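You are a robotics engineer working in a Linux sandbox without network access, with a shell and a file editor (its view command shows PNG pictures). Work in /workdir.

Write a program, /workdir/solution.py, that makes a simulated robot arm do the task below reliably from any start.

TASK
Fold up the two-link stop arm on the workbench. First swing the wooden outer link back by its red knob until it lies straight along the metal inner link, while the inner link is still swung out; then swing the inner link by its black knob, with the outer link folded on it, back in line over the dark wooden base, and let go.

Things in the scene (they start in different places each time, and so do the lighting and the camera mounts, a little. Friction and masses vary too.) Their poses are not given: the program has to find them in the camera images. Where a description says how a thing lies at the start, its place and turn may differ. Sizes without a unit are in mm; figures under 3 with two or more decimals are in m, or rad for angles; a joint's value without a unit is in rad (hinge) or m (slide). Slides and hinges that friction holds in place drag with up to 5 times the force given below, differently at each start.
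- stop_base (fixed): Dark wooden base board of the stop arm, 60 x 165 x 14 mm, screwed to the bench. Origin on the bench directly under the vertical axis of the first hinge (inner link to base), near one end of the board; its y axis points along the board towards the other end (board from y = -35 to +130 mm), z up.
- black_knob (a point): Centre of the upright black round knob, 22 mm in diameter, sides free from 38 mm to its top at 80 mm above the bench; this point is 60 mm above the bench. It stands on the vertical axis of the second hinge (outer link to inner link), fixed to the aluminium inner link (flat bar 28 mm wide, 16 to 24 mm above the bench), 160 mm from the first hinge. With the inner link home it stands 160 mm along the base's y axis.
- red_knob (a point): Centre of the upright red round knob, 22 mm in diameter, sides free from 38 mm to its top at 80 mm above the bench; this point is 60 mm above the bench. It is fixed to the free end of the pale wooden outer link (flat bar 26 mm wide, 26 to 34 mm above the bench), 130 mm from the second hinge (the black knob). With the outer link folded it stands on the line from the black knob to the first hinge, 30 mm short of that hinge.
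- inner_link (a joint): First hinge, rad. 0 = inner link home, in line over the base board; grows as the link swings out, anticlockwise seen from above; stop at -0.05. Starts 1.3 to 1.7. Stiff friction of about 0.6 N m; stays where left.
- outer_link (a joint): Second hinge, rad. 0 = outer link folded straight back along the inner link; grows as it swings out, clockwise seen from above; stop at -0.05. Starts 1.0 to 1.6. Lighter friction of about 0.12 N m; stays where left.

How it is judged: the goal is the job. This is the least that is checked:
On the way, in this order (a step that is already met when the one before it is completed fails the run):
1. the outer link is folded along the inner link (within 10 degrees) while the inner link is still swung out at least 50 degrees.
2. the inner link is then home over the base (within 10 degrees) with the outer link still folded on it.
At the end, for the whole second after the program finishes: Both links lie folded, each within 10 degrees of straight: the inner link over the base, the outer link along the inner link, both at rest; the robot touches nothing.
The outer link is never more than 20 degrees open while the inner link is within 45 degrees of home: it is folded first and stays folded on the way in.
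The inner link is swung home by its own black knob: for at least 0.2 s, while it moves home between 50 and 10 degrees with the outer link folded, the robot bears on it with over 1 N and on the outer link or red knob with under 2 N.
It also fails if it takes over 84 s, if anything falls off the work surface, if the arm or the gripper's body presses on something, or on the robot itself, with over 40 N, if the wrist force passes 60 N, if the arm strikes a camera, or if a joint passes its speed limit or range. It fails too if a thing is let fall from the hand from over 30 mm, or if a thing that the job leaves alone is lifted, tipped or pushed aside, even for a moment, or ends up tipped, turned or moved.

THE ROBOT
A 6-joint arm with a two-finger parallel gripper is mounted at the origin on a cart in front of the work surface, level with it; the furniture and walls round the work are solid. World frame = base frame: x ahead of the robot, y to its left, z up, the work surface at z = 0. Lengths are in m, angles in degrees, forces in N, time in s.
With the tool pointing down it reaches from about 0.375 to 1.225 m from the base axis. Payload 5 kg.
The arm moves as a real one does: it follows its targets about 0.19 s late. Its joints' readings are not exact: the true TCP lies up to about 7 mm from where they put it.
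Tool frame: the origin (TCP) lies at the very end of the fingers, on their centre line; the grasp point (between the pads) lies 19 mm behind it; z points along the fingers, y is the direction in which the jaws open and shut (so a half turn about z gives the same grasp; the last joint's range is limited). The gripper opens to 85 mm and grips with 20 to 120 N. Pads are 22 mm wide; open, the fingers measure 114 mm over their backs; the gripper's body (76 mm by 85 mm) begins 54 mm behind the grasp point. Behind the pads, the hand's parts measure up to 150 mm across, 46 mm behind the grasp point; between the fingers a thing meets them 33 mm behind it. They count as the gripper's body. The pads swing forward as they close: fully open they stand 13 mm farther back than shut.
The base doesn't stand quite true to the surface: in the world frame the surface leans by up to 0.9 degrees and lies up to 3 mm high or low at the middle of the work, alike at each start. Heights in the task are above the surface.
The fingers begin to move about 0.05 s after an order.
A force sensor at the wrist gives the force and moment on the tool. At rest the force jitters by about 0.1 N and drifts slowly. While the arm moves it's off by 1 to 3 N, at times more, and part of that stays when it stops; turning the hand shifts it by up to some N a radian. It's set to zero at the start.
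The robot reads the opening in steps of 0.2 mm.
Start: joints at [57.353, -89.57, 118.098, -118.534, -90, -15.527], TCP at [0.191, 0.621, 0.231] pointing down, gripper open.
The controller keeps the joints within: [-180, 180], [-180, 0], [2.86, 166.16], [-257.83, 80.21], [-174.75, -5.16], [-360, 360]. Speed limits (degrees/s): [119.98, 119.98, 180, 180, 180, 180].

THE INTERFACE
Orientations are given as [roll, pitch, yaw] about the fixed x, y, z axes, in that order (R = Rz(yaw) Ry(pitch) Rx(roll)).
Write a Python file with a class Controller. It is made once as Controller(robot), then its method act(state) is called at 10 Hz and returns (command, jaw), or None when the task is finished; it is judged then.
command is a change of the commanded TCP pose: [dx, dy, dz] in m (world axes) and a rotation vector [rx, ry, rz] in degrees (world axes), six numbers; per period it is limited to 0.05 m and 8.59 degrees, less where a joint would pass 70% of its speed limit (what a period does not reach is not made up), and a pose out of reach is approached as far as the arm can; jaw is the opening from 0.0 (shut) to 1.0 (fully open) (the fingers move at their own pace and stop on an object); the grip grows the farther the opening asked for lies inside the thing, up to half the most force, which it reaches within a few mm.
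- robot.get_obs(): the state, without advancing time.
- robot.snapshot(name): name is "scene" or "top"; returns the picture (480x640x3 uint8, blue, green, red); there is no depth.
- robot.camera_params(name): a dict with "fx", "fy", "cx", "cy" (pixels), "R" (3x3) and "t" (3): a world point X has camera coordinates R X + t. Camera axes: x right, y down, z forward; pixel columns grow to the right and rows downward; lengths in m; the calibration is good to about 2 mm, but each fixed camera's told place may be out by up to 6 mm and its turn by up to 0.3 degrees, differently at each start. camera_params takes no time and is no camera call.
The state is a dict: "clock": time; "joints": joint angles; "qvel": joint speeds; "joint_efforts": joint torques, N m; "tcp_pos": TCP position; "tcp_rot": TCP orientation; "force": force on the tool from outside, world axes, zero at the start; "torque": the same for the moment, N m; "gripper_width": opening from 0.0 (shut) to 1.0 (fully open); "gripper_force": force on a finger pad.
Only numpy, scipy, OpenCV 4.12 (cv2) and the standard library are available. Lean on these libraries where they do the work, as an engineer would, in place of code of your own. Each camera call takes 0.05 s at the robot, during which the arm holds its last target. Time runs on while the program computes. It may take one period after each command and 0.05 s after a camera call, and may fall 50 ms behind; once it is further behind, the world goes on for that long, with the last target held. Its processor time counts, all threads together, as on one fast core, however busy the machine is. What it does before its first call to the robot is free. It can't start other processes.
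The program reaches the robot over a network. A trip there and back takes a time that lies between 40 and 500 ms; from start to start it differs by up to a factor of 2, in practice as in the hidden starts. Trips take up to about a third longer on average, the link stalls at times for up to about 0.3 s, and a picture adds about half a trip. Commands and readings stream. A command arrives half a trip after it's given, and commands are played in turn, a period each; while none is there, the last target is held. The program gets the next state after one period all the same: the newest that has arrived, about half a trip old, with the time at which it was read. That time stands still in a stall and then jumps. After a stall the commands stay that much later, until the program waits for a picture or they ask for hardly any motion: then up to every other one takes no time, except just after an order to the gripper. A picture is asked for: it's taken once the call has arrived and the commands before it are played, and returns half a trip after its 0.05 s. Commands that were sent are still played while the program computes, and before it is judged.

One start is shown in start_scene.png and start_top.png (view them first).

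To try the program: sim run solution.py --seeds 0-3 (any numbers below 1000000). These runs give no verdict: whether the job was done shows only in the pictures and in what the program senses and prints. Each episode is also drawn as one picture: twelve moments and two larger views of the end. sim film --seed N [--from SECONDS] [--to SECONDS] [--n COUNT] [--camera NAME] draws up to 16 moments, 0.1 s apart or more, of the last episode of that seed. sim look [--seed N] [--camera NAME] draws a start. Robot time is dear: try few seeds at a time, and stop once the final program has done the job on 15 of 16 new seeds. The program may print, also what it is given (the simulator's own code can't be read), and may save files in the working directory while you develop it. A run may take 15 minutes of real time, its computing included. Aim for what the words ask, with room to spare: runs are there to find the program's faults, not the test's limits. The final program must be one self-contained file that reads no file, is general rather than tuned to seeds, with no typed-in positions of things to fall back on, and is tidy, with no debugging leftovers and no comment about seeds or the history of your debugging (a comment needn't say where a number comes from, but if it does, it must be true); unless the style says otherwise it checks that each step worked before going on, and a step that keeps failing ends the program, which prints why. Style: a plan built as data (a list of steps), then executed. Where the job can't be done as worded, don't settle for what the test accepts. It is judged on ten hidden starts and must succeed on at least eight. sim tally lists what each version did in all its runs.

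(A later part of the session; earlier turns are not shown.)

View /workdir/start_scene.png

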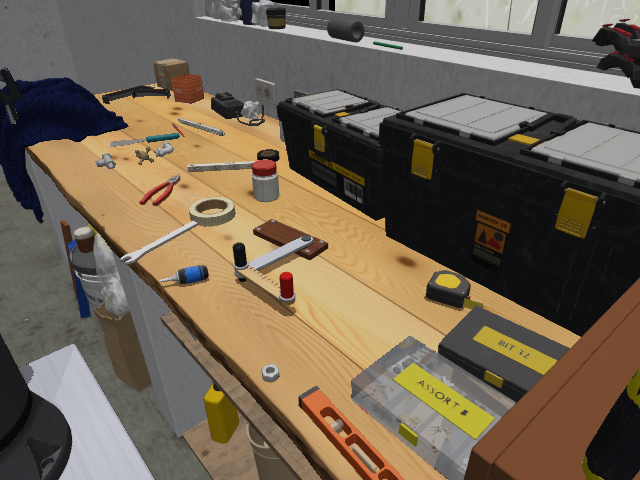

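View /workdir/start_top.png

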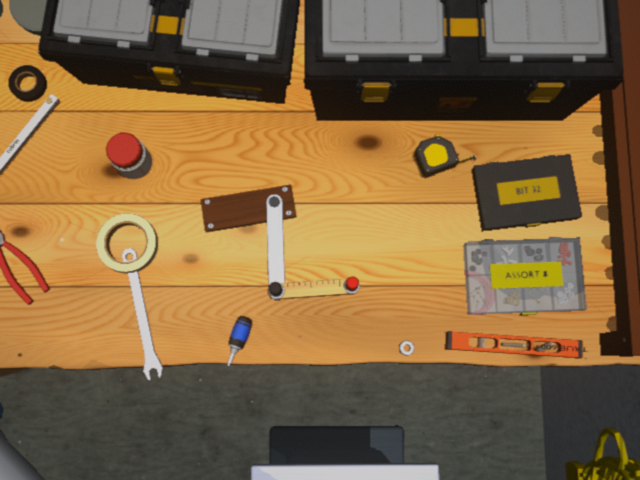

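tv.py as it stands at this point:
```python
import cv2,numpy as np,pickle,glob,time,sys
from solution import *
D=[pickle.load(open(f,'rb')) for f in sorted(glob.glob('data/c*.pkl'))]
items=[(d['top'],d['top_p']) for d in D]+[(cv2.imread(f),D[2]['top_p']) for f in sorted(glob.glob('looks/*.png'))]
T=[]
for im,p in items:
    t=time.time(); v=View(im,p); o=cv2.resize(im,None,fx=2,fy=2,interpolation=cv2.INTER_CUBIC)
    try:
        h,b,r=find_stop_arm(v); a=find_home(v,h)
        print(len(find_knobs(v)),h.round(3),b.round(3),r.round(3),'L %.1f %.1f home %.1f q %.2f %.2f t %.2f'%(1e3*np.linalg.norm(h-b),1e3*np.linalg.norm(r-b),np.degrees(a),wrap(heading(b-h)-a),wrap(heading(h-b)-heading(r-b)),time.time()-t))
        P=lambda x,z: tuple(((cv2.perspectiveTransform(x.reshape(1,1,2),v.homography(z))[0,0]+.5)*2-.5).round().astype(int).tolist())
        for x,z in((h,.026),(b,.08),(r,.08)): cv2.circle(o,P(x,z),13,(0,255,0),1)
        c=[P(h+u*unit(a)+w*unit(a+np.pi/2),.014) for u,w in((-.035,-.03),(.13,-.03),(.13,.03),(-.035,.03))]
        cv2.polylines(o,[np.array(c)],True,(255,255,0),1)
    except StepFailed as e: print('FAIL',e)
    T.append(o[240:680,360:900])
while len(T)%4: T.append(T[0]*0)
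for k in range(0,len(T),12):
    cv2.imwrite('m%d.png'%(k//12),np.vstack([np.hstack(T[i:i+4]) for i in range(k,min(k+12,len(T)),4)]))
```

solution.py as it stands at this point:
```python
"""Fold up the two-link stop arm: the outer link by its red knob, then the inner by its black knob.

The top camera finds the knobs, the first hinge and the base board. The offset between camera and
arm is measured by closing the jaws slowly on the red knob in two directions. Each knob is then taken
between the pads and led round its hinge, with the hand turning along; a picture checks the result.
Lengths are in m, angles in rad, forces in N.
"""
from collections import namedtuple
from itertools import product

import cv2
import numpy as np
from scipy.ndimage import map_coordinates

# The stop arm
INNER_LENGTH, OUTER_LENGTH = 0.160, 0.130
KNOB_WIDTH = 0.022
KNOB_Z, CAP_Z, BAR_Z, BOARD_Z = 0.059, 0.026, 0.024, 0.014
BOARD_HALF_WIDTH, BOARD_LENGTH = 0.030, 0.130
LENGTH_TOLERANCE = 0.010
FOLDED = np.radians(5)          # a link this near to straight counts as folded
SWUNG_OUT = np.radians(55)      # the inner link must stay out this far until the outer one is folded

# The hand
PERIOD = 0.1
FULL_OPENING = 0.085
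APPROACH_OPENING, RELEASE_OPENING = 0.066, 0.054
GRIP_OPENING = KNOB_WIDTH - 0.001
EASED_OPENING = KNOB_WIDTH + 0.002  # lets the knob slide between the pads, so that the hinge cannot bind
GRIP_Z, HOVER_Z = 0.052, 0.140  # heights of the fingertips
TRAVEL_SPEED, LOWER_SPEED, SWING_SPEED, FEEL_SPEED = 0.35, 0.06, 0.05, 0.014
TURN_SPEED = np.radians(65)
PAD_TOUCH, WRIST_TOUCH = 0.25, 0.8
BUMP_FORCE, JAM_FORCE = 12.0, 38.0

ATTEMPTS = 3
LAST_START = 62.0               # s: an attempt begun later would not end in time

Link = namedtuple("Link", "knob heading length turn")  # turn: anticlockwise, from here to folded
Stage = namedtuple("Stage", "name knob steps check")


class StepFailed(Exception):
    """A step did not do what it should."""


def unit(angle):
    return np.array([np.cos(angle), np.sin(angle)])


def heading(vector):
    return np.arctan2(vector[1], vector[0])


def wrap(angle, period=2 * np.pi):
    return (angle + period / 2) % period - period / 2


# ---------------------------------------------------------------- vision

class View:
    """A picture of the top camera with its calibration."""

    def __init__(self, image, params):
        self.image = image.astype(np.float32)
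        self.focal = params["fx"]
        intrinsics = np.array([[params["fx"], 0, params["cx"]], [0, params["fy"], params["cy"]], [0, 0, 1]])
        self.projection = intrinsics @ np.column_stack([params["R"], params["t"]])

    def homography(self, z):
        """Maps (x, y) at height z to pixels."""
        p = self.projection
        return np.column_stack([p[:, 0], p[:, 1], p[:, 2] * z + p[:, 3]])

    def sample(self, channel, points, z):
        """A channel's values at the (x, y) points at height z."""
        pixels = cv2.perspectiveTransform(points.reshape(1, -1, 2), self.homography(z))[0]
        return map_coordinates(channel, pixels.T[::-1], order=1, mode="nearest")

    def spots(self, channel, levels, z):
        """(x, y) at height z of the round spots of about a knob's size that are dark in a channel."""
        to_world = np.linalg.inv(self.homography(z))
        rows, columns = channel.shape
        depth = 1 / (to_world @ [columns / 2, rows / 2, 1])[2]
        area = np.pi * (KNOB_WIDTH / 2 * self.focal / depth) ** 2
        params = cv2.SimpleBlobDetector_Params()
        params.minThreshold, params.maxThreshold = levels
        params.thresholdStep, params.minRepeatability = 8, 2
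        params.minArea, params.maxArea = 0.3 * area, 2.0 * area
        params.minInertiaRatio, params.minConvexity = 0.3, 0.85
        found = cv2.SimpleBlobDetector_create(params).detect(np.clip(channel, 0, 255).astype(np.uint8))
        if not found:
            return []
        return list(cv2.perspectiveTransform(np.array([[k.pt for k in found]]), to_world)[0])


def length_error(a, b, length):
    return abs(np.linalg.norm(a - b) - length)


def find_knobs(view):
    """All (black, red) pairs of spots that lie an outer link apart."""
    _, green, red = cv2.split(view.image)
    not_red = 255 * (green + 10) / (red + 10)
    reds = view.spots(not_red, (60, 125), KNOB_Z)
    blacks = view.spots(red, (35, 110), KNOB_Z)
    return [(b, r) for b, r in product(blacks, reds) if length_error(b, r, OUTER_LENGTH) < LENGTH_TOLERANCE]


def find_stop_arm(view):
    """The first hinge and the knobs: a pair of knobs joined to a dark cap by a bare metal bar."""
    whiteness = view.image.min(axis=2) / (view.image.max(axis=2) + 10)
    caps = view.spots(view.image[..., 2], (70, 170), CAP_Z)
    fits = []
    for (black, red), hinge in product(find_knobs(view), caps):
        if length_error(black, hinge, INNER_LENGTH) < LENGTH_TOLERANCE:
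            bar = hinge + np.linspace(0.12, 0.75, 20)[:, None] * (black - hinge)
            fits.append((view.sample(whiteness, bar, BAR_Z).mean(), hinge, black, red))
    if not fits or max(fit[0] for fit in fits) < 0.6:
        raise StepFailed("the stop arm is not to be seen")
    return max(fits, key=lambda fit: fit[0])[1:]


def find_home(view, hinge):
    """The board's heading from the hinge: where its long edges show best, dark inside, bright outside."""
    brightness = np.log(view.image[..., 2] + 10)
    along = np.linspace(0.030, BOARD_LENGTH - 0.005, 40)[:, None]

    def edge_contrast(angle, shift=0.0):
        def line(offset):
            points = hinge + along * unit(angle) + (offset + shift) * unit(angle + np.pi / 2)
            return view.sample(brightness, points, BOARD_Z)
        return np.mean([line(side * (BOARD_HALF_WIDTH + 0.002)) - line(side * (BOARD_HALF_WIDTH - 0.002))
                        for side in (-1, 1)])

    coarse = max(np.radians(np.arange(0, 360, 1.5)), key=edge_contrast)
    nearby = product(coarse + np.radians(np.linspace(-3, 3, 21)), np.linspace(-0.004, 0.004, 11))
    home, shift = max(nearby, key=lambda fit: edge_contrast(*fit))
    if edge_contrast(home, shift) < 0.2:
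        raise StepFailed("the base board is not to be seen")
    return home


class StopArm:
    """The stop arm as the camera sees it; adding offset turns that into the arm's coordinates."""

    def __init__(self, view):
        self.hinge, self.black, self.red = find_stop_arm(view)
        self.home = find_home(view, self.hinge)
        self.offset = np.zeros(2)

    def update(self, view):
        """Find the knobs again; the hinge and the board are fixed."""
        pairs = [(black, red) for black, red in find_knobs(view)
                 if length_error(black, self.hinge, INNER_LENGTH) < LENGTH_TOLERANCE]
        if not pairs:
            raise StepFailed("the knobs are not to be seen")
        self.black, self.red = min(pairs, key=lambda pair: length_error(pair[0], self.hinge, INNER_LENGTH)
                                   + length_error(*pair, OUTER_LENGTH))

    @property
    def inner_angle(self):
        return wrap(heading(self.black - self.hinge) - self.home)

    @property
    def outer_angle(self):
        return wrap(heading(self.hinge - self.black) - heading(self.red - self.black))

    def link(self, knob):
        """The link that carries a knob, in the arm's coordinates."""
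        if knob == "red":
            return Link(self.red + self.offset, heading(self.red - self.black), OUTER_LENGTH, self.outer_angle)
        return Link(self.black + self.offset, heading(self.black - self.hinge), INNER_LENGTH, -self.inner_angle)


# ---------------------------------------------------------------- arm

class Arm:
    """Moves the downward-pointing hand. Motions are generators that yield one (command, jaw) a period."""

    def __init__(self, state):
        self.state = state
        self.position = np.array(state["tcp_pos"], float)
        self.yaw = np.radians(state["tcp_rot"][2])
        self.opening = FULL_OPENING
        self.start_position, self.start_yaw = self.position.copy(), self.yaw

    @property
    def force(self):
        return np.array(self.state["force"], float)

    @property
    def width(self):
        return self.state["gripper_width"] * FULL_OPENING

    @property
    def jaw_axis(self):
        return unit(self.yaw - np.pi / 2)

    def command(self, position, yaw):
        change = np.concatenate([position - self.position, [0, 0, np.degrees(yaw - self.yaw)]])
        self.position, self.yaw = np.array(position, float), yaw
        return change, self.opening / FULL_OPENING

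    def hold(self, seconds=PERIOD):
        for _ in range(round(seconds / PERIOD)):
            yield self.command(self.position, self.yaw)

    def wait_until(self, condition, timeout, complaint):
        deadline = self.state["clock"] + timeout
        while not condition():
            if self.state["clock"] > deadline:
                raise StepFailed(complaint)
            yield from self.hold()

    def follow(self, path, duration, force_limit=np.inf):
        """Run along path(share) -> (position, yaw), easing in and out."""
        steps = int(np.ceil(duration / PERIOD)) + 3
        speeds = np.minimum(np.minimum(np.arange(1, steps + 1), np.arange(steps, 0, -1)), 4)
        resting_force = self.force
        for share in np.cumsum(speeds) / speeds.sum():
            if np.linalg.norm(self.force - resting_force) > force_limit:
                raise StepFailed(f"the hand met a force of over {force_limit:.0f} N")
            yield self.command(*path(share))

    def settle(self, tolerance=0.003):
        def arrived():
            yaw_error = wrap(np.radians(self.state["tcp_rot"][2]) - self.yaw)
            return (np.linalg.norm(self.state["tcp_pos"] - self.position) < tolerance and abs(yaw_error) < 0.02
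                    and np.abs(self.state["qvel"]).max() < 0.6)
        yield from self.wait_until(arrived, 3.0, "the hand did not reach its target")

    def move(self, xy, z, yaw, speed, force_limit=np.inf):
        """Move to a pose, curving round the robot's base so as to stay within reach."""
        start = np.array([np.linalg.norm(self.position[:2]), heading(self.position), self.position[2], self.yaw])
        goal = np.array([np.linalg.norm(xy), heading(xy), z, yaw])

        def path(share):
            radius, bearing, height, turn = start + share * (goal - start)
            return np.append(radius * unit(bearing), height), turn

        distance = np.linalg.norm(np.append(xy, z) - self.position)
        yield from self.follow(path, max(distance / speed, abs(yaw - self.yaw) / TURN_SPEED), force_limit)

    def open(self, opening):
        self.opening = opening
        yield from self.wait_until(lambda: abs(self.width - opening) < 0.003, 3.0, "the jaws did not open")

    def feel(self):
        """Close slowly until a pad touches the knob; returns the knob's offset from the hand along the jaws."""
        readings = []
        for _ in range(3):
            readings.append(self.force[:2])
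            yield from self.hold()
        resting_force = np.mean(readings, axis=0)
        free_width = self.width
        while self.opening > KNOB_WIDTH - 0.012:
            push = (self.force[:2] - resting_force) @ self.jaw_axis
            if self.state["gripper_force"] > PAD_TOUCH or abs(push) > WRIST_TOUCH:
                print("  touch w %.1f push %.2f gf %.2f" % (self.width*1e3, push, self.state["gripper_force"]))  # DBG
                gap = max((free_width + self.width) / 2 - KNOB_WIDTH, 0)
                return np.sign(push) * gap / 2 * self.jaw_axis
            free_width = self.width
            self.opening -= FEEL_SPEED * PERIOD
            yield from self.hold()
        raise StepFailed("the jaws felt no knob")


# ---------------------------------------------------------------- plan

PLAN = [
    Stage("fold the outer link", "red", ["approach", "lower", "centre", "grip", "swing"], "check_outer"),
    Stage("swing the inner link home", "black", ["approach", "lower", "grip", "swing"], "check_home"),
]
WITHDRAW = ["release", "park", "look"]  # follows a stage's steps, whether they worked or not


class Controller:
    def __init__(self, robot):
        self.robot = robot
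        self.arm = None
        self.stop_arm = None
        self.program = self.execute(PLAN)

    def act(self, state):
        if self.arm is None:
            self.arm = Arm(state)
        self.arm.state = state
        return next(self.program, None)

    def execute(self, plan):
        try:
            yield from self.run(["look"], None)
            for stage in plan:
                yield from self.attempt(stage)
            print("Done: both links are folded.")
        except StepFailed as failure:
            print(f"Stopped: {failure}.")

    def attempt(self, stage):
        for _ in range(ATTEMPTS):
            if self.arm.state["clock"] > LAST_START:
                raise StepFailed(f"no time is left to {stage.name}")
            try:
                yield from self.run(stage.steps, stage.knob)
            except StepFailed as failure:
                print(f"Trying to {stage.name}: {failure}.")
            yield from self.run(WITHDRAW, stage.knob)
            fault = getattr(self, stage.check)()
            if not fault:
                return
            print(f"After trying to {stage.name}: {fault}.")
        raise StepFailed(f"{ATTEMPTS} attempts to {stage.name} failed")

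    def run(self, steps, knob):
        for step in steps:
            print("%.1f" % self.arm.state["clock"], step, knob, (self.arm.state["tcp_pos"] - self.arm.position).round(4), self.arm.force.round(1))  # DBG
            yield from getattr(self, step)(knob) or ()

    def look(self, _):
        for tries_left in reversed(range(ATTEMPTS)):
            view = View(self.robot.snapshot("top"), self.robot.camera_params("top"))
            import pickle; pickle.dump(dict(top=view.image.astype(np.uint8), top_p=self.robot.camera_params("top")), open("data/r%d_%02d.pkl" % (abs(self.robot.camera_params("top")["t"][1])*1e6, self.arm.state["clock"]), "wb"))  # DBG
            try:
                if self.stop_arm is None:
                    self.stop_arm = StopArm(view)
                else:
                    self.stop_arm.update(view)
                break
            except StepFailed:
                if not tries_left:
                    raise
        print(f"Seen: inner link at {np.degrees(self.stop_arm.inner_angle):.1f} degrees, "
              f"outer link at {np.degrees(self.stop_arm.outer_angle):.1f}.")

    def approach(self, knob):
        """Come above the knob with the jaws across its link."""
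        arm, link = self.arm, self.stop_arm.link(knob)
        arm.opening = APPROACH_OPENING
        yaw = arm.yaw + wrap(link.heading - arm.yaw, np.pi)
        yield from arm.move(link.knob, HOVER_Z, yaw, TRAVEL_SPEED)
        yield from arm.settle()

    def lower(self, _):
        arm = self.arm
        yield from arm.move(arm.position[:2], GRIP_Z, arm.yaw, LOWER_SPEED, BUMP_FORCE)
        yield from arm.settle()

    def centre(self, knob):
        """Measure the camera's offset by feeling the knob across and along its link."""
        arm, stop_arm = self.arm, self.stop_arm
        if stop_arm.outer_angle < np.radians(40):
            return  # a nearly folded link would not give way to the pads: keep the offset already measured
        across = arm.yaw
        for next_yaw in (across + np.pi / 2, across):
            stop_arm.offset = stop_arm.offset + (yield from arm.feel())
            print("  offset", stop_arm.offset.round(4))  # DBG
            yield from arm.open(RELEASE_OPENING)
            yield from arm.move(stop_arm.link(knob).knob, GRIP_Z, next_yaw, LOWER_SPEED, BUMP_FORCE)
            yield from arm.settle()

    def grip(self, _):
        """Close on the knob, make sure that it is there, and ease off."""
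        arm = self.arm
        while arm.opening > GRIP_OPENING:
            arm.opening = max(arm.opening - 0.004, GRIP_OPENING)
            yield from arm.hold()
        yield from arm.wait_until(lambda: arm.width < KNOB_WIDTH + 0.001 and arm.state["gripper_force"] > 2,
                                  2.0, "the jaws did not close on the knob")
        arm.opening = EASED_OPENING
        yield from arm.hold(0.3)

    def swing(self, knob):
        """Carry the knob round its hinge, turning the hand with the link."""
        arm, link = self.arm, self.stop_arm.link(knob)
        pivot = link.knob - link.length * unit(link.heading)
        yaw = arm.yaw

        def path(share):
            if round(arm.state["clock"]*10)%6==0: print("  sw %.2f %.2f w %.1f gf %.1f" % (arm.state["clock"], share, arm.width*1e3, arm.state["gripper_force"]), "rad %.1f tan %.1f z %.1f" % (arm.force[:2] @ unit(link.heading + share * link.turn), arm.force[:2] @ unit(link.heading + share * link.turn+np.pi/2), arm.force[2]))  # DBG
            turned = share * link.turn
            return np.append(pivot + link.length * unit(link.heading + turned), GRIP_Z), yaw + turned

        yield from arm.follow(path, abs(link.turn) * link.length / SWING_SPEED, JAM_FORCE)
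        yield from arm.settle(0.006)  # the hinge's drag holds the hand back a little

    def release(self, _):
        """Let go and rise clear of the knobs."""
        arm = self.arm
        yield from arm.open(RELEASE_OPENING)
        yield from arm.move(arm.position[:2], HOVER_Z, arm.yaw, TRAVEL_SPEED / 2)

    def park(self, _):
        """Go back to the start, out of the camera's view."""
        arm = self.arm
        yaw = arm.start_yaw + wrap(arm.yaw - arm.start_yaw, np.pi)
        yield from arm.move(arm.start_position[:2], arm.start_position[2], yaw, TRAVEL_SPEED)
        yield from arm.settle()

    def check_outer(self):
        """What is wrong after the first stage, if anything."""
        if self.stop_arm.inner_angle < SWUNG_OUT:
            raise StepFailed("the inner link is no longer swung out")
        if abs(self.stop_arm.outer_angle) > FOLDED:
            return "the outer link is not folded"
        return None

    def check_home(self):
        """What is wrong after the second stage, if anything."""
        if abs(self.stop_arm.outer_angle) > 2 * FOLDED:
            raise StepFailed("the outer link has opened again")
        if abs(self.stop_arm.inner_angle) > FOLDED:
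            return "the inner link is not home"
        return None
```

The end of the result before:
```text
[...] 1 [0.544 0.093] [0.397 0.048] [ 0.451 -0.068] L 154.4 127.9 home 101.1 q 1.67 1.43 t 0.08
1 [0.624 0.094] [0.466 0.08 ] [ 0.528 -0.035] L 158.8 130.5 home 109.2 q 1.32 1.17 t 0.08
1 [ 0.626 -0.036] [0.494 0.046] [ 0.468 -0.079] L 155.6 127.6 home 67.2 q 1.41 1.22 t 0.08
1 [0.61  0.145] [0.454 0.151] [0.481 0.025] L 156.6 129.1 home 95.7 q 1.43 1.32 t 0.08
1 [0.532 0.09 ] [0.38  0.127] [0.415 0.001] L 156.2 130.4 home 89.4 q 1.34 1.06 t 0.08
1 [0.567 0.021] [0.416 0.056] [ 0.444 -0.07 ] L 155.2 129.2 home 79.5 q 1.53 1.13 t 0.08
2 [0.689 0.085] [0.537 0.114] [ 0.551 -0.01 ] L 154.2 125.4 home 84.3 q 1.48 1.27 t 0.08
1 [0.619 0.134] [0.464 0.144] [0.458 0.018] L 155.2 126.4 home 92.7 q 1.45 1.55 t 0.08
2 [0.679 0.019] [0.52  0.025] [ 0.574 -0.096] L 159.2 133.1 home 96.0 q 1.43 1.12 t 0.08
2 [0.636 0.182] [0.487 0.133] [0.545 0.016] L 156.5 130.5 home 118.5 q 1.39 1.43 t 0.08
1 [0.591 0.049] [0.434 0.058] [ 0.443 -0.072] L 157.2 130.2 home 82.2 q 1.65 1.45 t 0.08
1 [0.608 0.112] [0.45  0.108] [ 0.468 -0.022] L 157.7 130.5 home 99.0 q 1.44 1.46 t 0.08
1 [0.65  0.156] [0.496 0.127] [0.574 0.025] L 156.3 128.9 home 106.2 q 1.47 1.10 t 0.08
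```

```bash
cd /workdir; cat > t2.py <<'E'
import cv2,numpy as np,pickle,glob
from solution import *
p=pickle.load(open(sorted(glob.glob('data/c*.pkl'))[2],'rb'))['top_p']
im=cv2.imread('looks/31.png'); v=View(im,p)
_,g,r=cv2.split(v.image); nr=255*(g+10)/(r+10)
print('red',np.round(v.spots(nr,(60,125),KNOB_Z),3)); print('blk',np.round(v.spots(r,(35,110),KNOB_Z),3)); print('cap',np.round(v.spots(r,(70,170),CAP_Z),3)); print(find_knobs(v))
c=lambda a: cv2.resize(a[120:330,190:450],None,fx=2.5,fy=2.5,interpolation=cv2.INTER_NEAREST)
cv2.imwrite('m.png',np.hstack([c(im),c(cv2.cvtColor(np.clip(nr,0,255).astype('uint8'),8)),c(cv2.cvtColor(r.astype('uint8'),8))]))
E
python3 t2.py
```

View /workdir/m.png

View /workdir/pics/part_0_2.png

```text
red [[ 0.576 -0.084]]
blk [[ 0.564 -0.079]
 [ 0.6    0.053]
 [ 0.681 -0.028]]
cap [[ 0.472 -0.014]
 [ 0.691 -0.03 ]
 [ 0.571 -0.082]
 [ 0.608  0.053]
 [ 0.501  0.557]
 [ 0.514 -0.319]
 [ 0.62  -0.298]]
[(array([0.5996432 , 0.05272497]), array([ 0.5761649 , -0.08388699]))]
```

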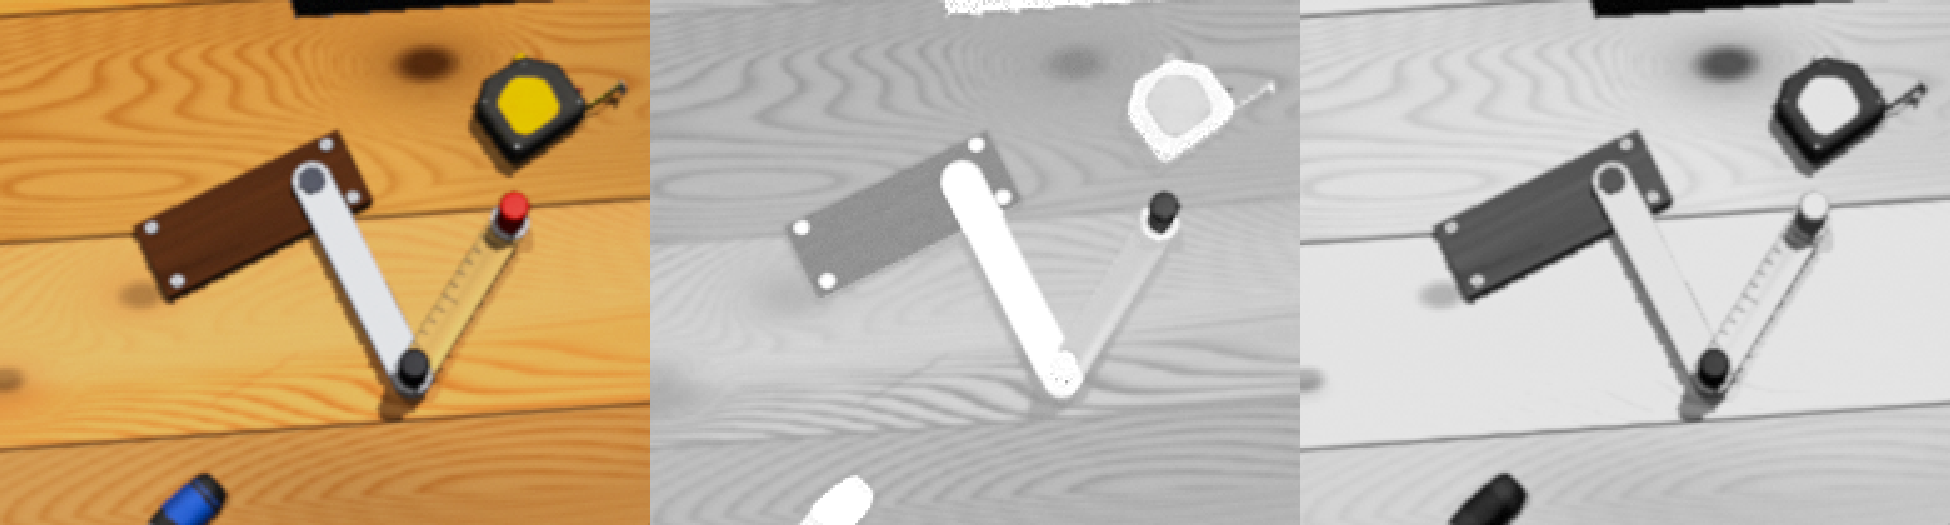

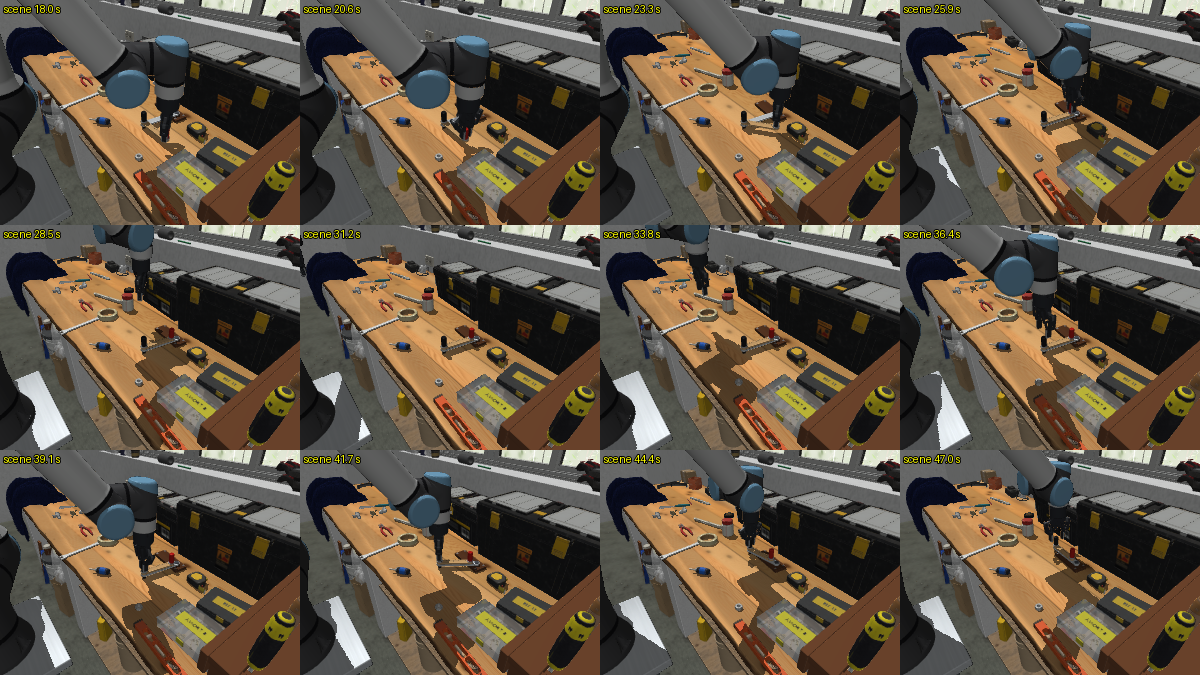

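```bash
cd /workdir; python3 - <<'E'
s=open('solution.py').read()
def rep(a,b):
    global s
    assert s.count(a)>=1,a
    s=s.replace(a,b)
rep('''0.3, 0.85
        found = cv2.SimpleBlobDetector_create(params).detect(np.clip(channel, 0, 255).astype(np.uint8))
''','''0.3, 0.8
        without_lines = cv2.morphologyEx(np.clip(channel, 0, 255).astype(np.uint8), cv2.MORPH_CLOSE,
                                         cv2.getStructuringElement(cv2.MORPH_ELLIPSE, (5, 5)))
        found = cv2.SimpleBlobDetector_create(params).detect(without_lines)
''')
rep("(35, 110)","(35, 135)")
rep("(60, 125)","(60, 145)")
rep('''def find_knobs(view):''','''def outer_angle(hinge, black, red):
    return wrap(heading(hinge - black) - heading(red - black))


def find_knobs(view):''')
rep('''        if length_error(black, hinge, INNER_LENGTH) < LENGTH_TOLERANCE:
''','''        # The cap resembles the black knob; taking one for the other would open the link the wrong way.
        if length_error(black, hinge, INNER_LENGTH) < LENGTH_TOLERANCE and outer_angle(hinge, black, red) > 0:
''')
rep("        return wrap(heading(self.hinge - self.black) - heading(self.red - self.black))","        return outer_angle(self.hinge, self.black, self.red)")
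open('solution.py','w').write(s)
E
cat > t3.py <<'E'
import cv2,numpy as np,pickle,glob
from solution import *
rng=np.random.default_rng(0)
C=[pickle.load(open(f,'rb')) for f in sorted(glob.glob('data/c*.pkl'))]
p=C[0]['top_p']
def aug(im,k):
    im=im.astype(float)
    im=[im,im*.75,im*1.15,im*.85+np.array([15,25,35]),cv2.GaussianBlur(im,(0,0),.8)][k]
    return np.clip(im+rng.normal(0,3,im.shape)*(k>0),0,255).astype('uint8')
E=[[] for _ in range(5)]
for f in sorted(glob.glob('looks/*.png')):
    im=cv2.imread(f); ref=None
    for k in range(5):
        try: a=StopArm(View(aug(im,k),p))
        except StepFailed as e: print(f,k,e); continue
        x=np.r_[a.hinge*1e3,a.black*1e3,a.red*1e3,np.degrees(a.home)]
        if k==0:
            ref=x
            if not(1.25<a.inner_angle<1.75 and .95<a.outer_angle<1.65): print('range',f,a.inner_angle,a.outer_angle)
        if ref is not None: E[k].append(abs(x-ref))
for e in E: print(np.max(e,0).round(1))
G={}
for f in sorted(glob.glob('data/r*.pkl')): G.setdefault(f.split('_')[0],[]).append(pickle.load(open(f,'rb')))
for g in G.values():
    a=StopArm(View(g[0]['top'],g[0]['top_p']))
    for d in g:
        o=[]
        for k in range(5):
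            try: a.update(View(aug(d['top'],k),d['top_p'])); o.append('%.1f/%.1f'%(np.degrees(a.inner_angle),np.degrees(a.outer_angle)))
            except StepFailed: o.append('FAIL')
        print(o, '%.1f %.1f'%(1e3*np.linalg.norm(a.hinge-a.black),1e3*np.linalg.norm(a.red-a.black)))
# clearance, start 0
d=[c for c in C if abs(c['top_p']['t'][1]-.569)<1e-3 and abs(c['top_p']['t'][2]-1.264)<1e-3][0]
P=lambda n: View(d[n],d[n+'_p']).projection
for name,a,b in(('jar top',(124,149),(264,165)),('latch big',(375,92),(423,158)),('latch small',(166,75),(319,137))):
    X=cv2.triangulatePoints(P('top'),P('scene'),np.array(a,float),np.array(b,float)); print(name,(X[:3]/X[3]).ravel().round(3))
H=np.linalg.inv(View(d['top'],d['top_p']).homography(0))
print(cv2.perspectiveTransform(np.array([[[317,120],[285,101],[60,80]]],float),H))
E
python3 t3.py
```

```text
looks/20.png 1 the stop arm is not to be seen
[0. 0. 0. 0. 0. 0. 0.]
[0.2 0.3 0.9 0.6 2.2 1.1 0.6]
[0.2 0.1 0.9 0.6 0.4 0.2 0.6]
[0.2 0.2 1.5 0.8 3.2 1.2 0.6]
[0.2 0.2 1.8 0.6 0.6 0.4 0.6]
['81.5/70.7', '81.5/70.5', '81.5/70.7', '81.5/70.2', '81.5/70.6'] 161.1 130.7
['80.9/1.1', '80.9/1.0', '80.9/1.1', '80.8/0.8', '80.9/1.0'] 161.4 133.4
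['2.4/0.1', '2.5/-0.1', '2.4/-0.0', '3.0/-1.1', '2.4/-0.2'] 159.4 128.8
['88.6/81.8', '88.7/81.7', '88.6/81.8', '88.7/81.3', '88.8/81.7'] 160.8 130.0
['88.2/0.6', '88.2/0.6', '88.3/0.6', '88.2/0.4', '88.2/0.7'] 161.1 133.1
['1.9/-0.2', '1.9/-0.5', '1.9/-0.2', '2.8/-1.4', '2.0/-0.6'] 159.9 128.5
['94.1/88.4', '94.2/88.4', '94.1/88.4', '94.0/88.2', '94.2/88.3'] 161.0 128.8
['93.7/0.6', '93.7/0.6', '93.7/0.6', '93.7/0.4', '94.0/0.5'] 160.7 132.0
['1.3/-0.2', '1.3/-0.2', '1.6/-0.2', '1.9/-0.9', '1.6/-0.5'] 158.9 127.7
['1.3/-0.1', '1.3/-0.2', '1.6/-0.1', '1.9/-0.7', '1.4/-0.3'] 159.4 128.2
['0.4/-0.0', '0.5/-0.1', '0.7/-0.1', '0.9/-0.6', '0.5/-0.3'] 159.5 128.2
jar top [0.707 0.407 0.049]
latch big [ 0.764 -0.027  0.187]
latch small [0.817 0.325 0.117]
[[[0.78574325 0.06643742]
  [0.82265014 0.12549544]
  [0.86326869 0.54150293]]]
```

```bash
cd /workdir; cat > t2.py <<'E'
import cv2,numpy as np,pickle,glob
from solution import *
C=[pickle.load(open(f,'rb')) for f in sorted(glob.glob('data/c*.pkl'))]
p=C[0]['top_p']
im=cv2.imread('looks/20.png')*.75; v=View(im,p)
_,g,r=cv2.split(v.image); nr=255*(g+10)/(r+10)
print('red',np.round(v.spots(nr,(60,145),KNOB_Z),3)); print('blk',np.round(v.spots(r,(35,135),KNOB_Z),3)); print('cap',np.round(v.spots(r,(70,170),CAP_Z),3)); print(np.round(v.spots(r,(45,170),CAP_Z),3)); print(find_knobs(v))
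d=C[3]
cv2.imwrite('m.png',cv2.resize(np.hstack([d['top'],d['scene']]),None,fx=1.5,fy=1.5))
E
python3 t2.py
```

View /workdir/m.png

```text
red [[ 0.485 -0.077]]
blk [[ 0.44   0.046]
 [ 0.382 -0.171]
 [ 0.588  0.018]
 [ 0.648  0.402]
 [ 0.383 -0.219]
 [ 0.383 -0.245]
 [ 0.38  -0.352]
 [ 0.381 -0.323]
 [ 0.534  0.549]
 [ 0.382 -0.301]
 [ 0.41  -0.109]
 [ 0.522 -0.192]
 [ 0.5    0.261]
 [ 0.646 -0.295]
 [ 0.558  0.17 ]]
cap [[ 0.386 -0.226]
 [ 0.386 -0.252]
 [ 0.385 -0.31 ]
 [ 0.413 -0.111]
 [ 0.54   0.562]
 [ 0.555 -0.318]
 [ 0.514 -0.221]
 [ 0.526 -0.199]
 [ 0.506  0.267]
 [ 0.655 -0.304]
 [ 0.565  0.173]]
[[ 0.443  0.047]
 [ 0.382 -0.363]
 [ 0.596  0.018]
 [ 0.657  0.411]
 [ 0.386 -0.226]
 [ 0.386 -0.252]
 [ 0.384 -0.333]
 [ 0.385 -0.31 ]
 [ 0.413 -0.112]
 [ 0.54   0.562]
 [ 0.527 -0.199]
 [ 0.506  0.267]
 [ 0.655 -0.304]
 [ 0.565  0.173]
 [ 0.503  0.335]]
[(array([0.43950877, 0.0464729 ]), array([ 0.48485915, -0.07711071])), (array([ 0.38205202, -0.17112116]), array([ 0.48485915, -0.07711071])), (array([ 0.52196062, -0.19224016]), array([ 0.48485915, -0.07711071]))]
```

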